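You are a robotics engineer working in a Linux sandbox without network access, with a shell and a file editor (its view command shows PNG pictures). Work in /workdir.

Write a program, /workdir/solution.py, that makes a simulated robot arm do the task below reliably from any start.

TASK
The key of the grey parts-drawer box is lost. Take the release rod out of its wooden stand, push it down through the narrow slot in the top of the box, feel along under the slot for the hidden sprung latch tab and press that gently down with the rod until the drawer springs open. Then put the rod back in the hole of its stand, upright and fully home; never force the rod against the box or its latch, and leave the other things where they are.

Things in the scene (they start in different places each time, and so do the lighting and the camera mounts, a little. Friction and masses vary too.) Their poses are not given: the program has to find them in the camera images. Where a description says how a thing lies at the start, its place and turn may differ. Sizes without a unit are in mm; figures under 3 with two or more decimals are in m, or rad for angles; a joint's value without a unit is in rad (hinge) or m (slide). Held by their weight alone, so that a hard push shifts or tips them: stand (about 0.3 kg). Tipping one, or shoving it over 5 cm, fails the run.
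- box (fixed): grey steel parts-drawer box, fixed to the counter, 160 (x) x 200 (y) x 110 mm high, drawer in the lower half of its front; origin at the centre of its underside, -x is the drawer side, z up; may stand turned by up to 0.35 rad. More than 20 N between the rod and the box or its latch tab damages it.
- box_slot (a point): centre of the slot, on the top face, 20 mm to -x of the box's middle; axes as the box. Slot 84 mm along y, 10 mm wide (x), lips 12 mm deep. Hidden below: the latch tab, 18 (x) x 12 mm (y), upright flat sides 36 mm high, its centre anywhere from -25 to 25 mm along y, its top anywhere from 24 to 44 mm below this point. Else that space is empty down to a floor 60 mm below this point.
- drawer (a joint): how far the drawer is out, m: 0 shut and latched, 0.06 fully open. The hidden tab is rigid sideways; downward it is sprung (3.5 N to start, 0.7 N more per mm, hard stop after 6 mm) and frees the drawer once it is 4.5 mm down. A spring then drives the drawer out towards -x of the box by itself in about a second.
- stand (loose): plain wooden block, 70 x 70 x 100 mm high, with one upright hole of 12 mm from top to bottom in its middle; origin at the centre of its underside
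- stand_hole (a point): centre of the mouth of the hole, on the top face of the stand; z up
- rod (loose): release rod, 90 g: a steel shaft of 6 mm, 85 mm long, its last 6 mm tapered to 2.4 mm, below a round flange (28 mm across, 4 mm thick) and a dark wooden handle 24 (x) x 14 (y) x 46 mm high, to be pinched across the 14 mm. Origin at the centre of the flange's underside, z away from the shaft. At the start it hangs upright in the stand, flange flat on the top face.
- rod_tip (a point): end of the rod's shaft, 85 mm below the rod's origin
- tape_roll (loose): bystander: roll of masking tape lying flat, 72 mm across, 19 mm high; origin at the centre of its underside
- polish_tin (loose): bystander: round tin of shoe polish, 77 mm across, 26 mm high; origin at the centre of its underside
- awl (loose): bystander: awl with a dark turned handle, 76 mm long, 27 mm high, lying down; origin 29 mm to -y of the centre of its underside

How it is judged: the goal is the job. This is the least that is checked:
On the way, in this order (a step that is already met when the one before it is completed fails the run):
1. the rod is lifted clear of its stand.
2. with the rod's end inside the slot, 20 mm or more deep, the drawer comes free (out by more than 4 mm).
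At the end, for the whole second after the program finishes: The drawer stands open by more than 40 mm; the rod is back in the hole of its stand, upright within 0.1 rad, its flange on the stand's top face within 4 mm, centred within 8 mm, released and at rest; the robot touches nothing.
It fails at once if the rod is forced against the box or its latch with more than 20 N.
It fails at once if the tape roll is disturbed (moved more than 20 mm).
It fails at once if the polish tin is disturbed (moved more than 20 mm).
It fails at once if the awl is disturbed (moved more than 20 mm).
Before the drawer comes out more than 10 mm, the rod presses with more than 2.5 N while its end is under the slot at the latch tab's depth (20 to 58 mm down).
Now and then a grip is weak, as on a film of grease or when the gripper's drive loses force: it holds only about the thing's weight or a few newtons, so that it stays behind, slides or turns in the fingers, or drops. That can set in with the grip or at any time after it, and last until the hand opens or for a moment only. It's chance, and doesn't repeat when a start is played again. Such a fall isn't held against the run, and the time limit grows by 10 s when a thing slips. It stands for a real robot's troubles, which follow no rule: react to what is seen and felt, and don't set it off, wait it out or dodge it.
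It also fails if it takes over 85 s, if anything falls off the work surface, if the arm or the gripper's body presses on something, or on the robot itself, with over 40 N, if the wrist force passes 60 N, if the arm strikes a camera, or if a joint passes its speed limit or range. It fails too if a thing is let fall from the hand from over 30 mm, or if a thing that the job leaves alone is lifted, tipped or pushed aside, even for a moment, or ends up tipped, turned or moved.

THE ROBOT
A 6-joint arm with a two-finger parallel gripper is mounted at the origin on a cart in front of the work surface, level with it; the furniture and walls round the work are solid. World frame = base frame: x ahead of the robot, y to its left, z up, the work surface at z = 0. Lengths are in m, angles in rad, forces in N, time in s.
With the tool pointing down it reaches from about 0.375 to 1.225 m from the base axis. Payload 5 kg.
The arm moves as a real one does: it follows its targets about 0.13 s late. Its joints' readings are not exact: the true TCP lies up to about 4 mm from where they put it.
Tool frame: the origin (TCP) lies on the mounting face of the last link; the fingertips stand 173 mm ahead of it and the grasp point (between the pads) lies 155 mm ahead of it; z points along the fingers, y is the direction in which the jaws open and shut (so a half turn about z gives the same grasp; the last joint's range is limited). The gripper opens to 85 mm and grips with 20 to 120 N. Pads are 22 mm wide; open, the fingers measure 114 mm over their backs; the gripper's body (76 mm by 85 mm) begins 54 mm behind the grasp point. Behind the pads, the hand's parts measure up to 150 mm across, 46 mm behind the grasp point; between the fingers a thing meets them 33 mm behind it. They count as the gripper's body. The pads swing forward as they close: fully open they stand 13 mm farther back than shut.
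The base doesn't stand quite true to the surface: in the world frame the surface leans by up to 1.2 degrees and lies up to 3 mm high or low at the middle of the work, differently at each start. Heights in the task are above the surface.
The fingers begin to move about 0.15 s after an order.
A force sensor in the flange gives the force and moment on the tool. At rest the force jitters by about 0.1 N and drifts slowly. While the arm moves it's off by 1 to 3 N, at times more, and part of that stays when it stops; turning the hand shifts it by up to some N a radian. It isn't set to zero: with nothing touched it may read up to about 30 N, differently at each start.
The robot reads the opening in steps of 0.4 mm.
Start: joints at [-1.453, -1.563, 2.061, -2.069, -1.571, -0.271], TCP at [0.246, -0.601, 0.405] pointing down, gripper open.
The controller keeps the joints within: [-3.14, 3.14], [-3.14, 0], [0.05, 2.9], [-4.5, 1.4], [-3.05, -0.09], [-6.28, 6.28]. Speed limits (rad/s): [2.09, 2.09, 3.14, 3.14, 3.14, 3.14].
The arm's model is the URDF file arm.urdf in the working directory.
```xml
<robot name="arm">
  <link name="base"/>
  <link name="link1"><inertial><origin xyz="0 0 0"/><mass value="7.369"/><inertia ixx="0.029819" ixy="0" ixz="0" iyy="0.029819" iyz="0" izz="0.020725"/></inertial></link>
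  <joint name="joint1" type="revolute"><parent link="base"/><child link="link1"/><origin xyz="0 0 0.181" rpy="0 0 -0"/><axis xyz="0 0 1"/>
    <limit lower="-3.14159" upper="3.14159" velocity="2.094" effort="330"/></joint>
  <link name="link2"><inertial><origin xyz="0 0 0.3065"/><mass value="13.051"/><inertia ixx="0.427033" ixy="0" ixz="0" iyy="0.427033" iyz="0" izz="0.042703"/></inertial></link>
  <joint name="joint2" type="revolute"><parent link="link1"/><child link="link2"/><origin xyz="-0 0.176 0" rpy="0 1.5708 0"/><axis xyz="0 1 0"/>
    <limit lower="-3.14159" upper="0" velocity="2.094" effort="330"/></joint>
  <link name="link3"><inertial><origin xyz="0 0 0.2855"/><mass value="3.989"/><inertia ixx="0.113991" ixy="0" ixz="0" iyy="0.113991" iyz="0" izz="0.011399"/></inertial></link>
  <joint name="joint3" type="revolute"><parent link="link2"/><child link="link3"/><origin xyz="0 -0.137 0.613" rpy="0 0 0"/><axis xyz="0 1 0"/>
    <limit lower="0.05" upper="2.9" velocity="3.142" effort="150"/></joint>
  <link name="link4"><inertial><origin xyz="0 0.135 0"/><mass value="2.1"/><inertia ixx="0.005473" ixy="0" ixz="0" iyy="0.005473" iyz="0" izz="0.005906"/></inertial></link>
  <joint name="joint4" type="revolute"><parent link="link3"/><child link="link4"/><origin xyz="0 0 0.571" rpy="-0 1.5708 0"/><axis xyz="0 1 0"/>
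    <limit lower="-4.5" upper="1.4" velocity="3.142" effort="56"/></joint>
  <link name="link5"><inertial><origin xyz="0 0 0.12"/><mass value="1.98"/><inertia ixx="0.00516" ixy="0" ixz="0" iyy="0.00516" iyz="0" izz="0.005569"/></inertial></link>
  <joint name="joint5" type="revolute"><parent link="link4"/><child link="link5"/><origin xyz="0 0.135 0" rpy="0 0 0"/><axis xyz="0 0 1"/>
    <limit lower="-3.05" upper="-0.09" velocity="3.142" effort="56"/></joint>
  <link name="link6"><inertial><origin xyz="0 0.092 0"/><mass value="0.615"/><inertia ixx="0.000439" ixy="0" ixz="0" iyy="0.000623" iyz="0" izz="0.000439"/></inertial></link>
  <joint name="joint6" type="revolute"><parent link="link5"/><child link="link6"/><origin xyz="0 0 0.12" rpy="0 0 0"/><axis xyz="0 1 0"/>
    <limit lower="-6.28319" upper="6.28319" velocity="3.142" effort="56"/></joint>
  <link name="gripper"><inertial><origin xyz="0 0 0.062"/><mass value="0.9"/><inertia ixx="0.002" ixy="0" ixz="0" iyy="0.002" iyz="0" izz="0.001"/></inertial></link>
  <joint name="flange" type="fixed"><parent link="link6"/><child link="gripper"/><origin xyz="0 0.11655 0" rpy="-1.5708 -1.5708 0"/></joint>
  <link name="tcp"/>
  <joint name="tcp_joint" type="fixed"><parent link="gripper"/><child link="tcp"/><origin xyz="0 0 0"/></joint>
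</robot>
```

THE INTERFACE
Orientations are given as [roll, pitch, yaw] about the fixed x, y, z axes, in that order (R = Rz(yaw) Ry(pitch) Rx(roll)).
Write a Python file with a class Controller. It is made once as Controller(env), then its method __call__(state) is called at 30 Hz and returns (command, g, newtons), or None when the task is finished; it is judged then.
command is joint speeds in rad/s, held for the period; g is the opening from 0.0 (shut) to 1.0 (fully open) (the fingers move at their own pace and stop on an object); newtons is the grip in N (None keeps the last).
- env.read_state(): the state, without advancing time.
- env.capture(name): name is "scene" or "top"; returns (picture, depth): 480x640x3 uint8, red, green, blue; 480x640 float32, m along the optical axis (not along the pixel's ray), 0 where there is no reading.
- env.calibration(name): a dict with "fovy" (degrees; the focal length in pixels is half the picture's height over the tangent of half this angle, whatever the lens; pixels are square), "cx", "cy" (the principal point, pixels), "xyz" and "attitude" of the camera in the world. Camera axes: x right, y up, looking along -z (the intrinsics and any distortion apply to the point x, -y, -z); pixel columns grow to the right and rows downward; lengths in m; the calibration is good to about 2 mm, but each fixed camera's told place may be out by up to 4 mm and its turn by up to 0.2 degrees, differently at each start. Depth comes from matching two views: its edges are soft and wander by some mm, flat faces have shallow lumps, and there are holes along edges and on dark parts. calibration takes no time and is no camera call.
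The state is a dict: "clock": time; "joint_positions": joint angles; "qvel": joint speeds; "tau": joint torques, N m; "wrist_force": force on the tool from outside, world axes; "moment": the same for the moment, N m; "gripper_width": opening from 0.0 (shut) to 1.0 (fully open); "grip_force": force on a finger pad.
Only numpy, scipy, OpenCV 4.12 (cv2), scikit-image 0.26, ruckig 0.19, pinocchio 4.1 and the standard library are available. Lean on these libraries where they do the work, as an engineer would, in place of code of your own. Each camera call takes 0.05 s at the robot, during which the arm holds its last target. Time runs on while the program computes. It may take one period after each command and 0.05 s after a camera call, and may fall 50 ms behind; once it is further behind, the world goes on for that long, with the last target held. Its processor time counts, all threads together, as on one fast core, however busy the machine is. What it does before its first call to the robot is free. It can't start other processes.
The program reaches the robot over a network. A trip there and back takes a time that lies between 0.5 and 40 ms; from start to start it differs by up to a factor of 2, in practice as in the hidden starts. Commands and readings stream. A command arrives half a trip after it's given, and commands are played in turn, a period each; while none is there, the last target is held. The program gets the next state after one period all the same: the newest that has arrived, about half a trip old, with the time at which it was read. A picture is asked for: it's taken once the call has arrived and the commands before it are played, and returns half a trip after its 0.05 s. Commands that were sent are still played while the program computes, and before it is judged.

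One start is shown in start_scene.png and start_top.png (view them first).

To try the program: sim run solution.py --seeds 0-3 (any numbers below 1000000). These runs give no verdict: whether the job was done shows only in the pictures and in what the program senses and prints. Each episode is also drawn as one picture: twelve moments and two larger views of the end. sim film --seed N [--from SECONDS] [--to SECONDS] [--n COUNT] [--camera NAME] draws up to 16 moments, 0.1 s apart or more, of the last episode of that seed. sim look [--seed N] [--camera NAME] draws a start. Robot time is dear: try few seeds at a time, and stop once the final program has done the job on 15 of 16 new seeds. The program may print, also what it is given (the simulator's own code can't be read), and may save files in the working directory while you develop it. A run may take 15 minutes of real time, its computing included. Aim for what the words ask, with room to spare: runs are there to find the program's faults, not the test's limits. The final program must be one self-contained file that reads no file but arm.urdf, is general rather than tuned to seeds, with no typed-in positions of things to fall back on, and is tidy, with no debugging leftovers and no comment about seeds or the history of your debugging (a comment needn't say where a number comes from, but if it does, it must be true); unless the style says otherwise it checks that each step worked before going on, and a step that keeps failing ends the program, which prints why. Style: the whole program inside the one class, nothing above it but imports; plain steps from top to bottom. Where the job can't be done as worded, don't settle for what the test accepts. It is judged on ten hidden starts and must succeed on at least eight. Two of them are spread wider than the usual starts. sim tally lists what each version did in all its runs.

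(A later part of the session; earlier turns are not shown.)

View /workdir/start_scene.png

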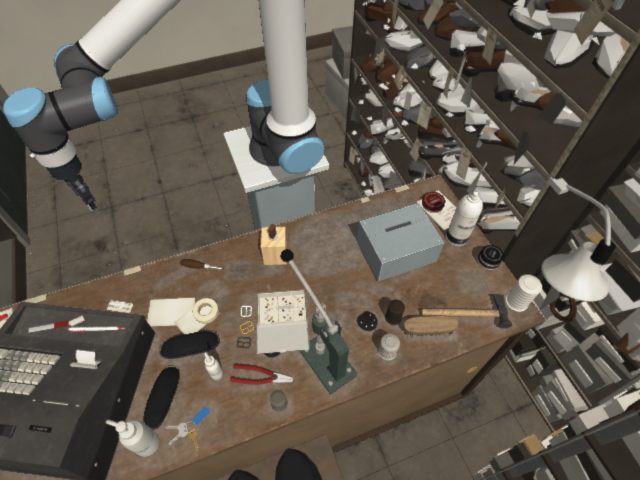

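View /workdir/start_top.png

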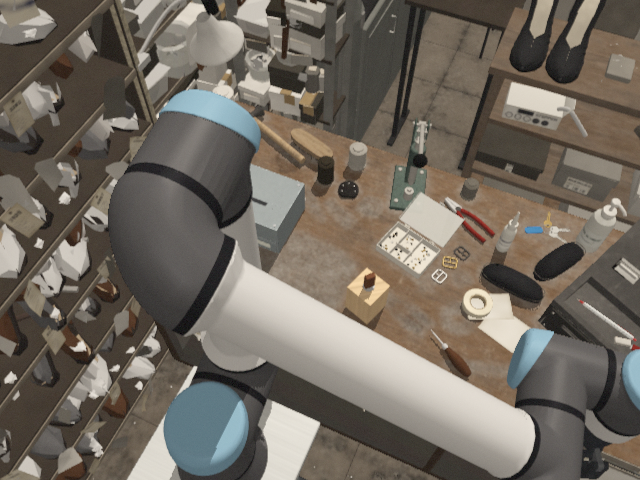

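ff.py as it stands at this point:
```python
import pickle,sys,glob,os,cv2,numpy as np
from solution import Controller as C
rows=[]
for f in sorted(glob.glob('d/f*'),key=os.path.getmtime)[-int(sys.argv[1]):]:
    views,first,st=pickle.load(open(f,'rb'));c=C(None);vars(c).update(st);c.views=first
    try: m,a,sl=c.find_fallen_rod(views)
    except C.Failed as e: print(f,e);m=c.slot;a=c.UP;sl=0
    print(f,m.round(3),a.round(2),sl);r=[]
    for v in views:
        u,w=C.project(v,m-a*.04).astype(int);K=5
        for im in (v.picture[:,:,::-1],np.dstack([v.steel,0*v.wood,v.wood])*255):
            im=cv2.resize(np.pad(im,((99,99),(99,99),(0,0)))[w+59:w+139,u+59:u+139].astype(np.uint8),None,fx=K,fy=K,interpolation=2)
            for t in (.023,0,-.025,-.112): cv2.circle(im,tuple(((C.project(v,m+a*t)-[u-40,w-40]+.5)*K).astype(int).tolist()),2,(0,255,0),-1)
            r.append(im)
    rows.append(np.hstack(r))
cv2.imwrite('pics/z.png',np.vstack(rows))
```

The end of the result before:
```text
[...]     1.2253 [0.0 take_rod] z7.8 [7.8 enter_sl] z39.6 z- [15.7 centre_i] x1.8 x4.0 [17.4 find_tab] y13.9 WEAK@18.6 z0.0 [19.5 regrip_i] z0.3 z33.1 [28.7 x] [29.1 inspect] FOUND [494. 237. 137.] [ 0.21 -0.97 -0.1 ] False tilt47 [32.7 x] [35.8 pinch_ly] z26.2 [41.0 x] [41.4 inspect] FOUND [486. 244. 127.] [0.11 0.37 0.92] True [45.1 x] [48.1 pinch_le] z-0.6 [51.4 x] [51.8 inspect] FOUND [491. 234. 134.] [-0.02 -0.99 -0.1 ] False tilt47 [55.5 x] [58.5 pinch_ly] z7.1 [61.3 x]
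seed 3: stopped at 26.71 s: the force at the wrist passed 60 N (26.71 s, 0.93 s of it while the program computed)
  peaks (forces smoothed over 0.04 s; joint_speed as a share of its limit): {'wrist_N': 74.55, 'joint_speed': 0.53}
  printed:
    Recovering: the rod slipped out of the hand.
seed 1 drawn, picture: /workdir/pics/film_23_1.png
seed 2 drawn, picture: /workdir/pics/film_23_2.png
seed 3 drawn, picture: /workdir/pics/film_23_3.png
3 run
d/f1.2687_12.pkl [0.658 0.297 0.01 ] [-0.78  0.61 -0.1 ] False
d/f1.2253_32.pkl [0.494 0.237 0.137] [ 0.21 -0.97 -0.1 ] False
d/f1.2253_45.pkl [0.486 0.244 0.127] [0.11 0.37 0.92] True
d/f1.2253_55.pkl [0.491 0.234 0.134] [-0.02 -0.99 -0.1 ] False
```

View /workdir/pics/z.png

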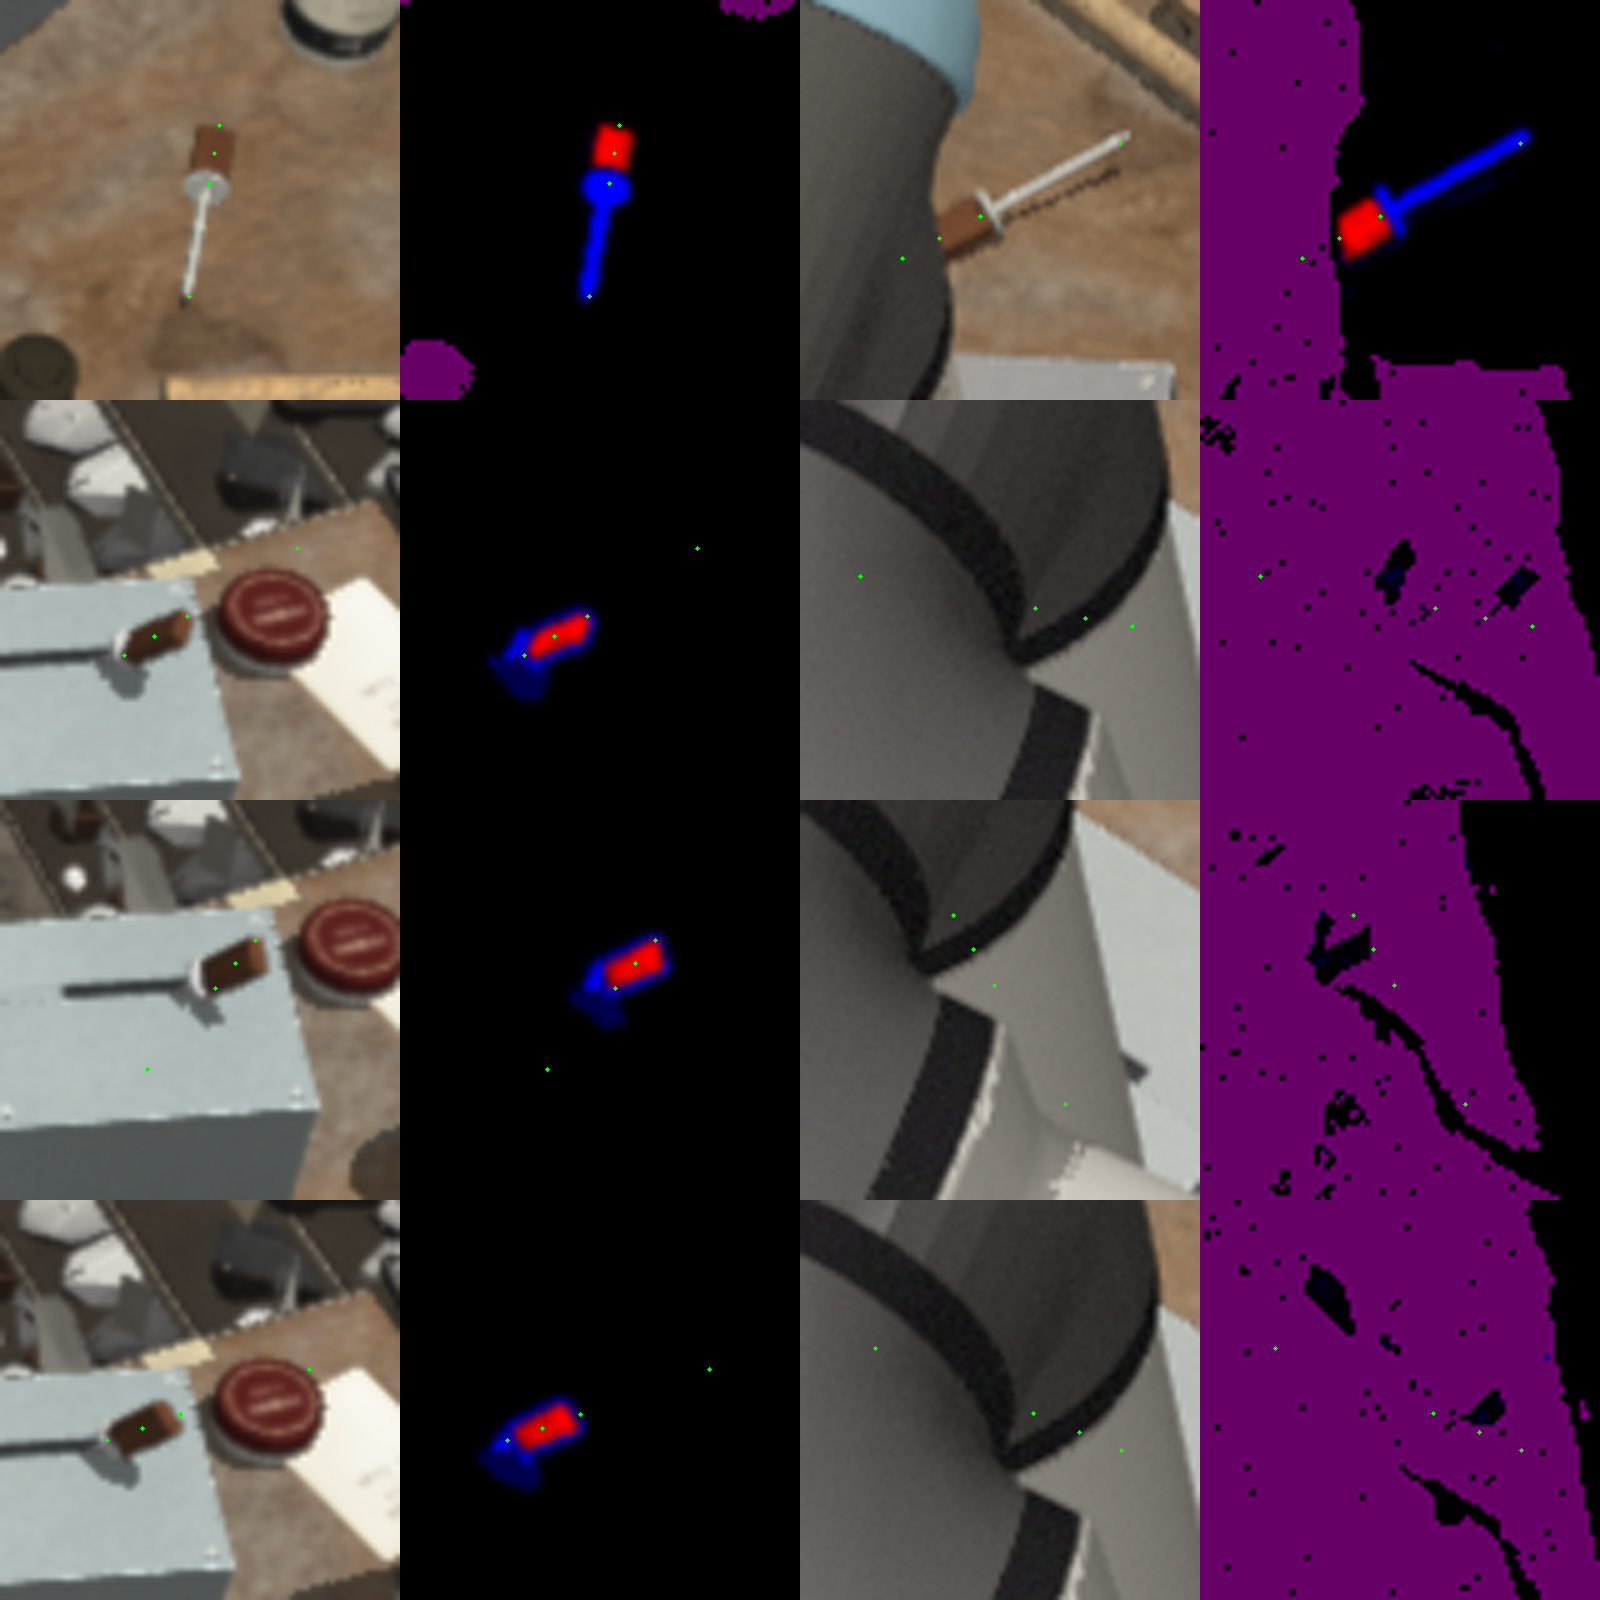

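```bash
cd /workdir; python ff.py 6 | head -3; ls d/f*; sim film --seed 3 --from 12 --to 26.7 --n 12
```

View /workdir/pics/film_23_3.png

```text
d/f1.2340_13.pkl [ 0.415 -0.055  0.009] [ 0.93  0.36 -0.1 ] False
d/f1.2143_11.pkl [0.429 0.001 0.01 ] [ 0.18  0.98 -0.1 ] False
d/f1.2687_12.pkl [0.658 0.297 0.01 ] [-0.78  0.61 -0.1 ] False
d/f1.2143_11.pkl
d/f1.2253_32.pkl
d/f1.2253_45.pkl
d/f1.2253_55.pkl
d/f1.2340_13.pkl
d/f1.2687_12.pkl
picture: /workdir/pics/part_2_3.png
```

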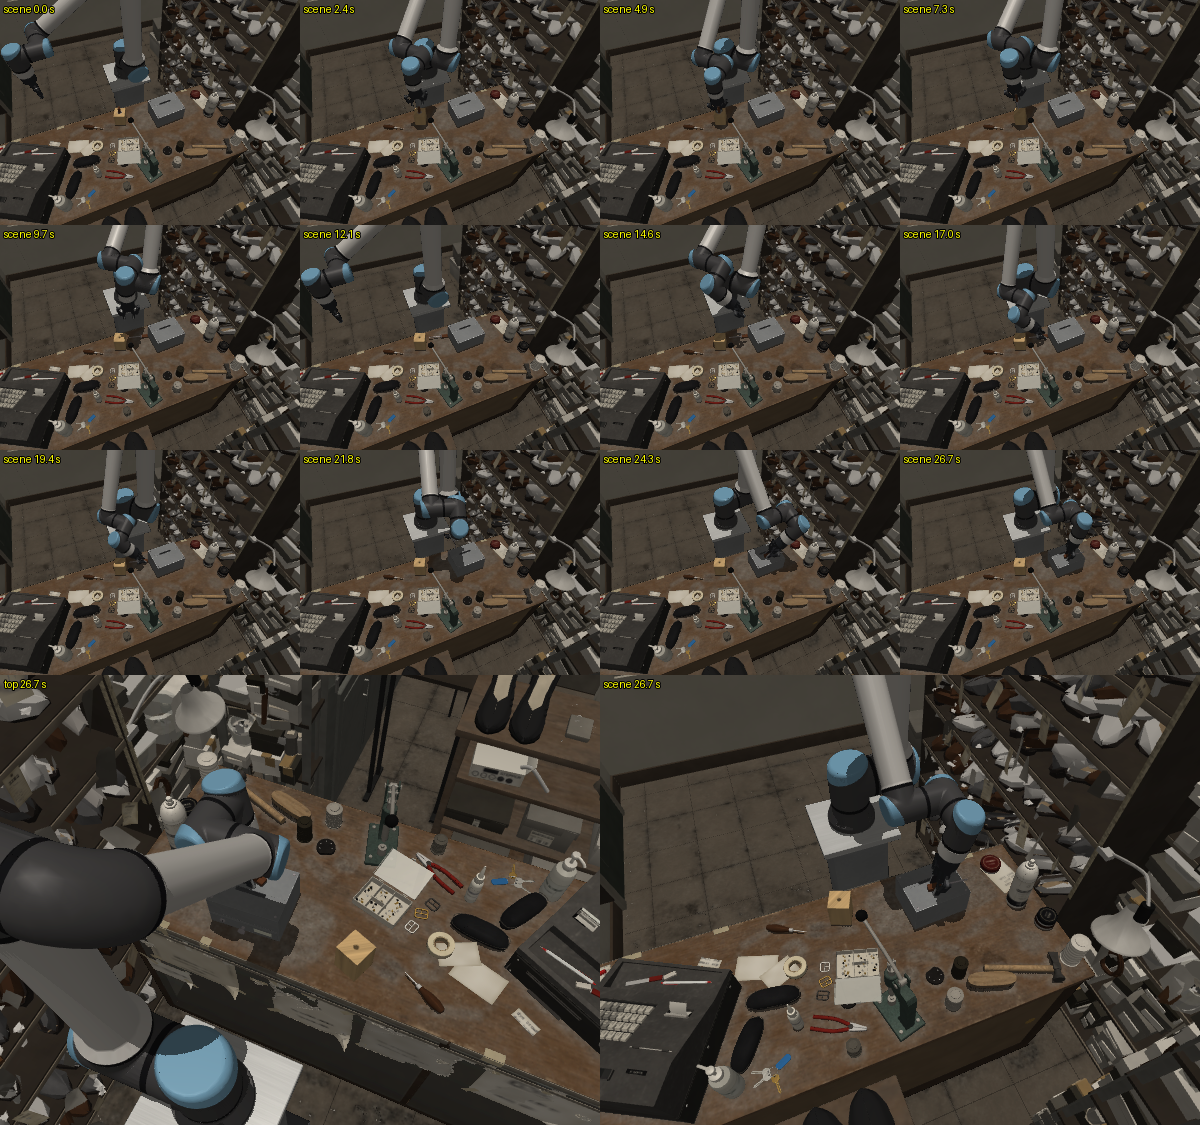

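```bash
cd /workdir; sim film --seed 3 --from 23 --to 26.7 --n 6; touch d/f1.2143_11.pkl; python ff.py 1
```

View /workdir/pics/z.png

View /workdir/pics/part_3_3.png

```text
picture: /workdir/pics/part_3_3.png
d/f1.2143_11.pkl [0.429 0.001 0.01 ] [ 0.18  0.98 -0.1 ] False
```

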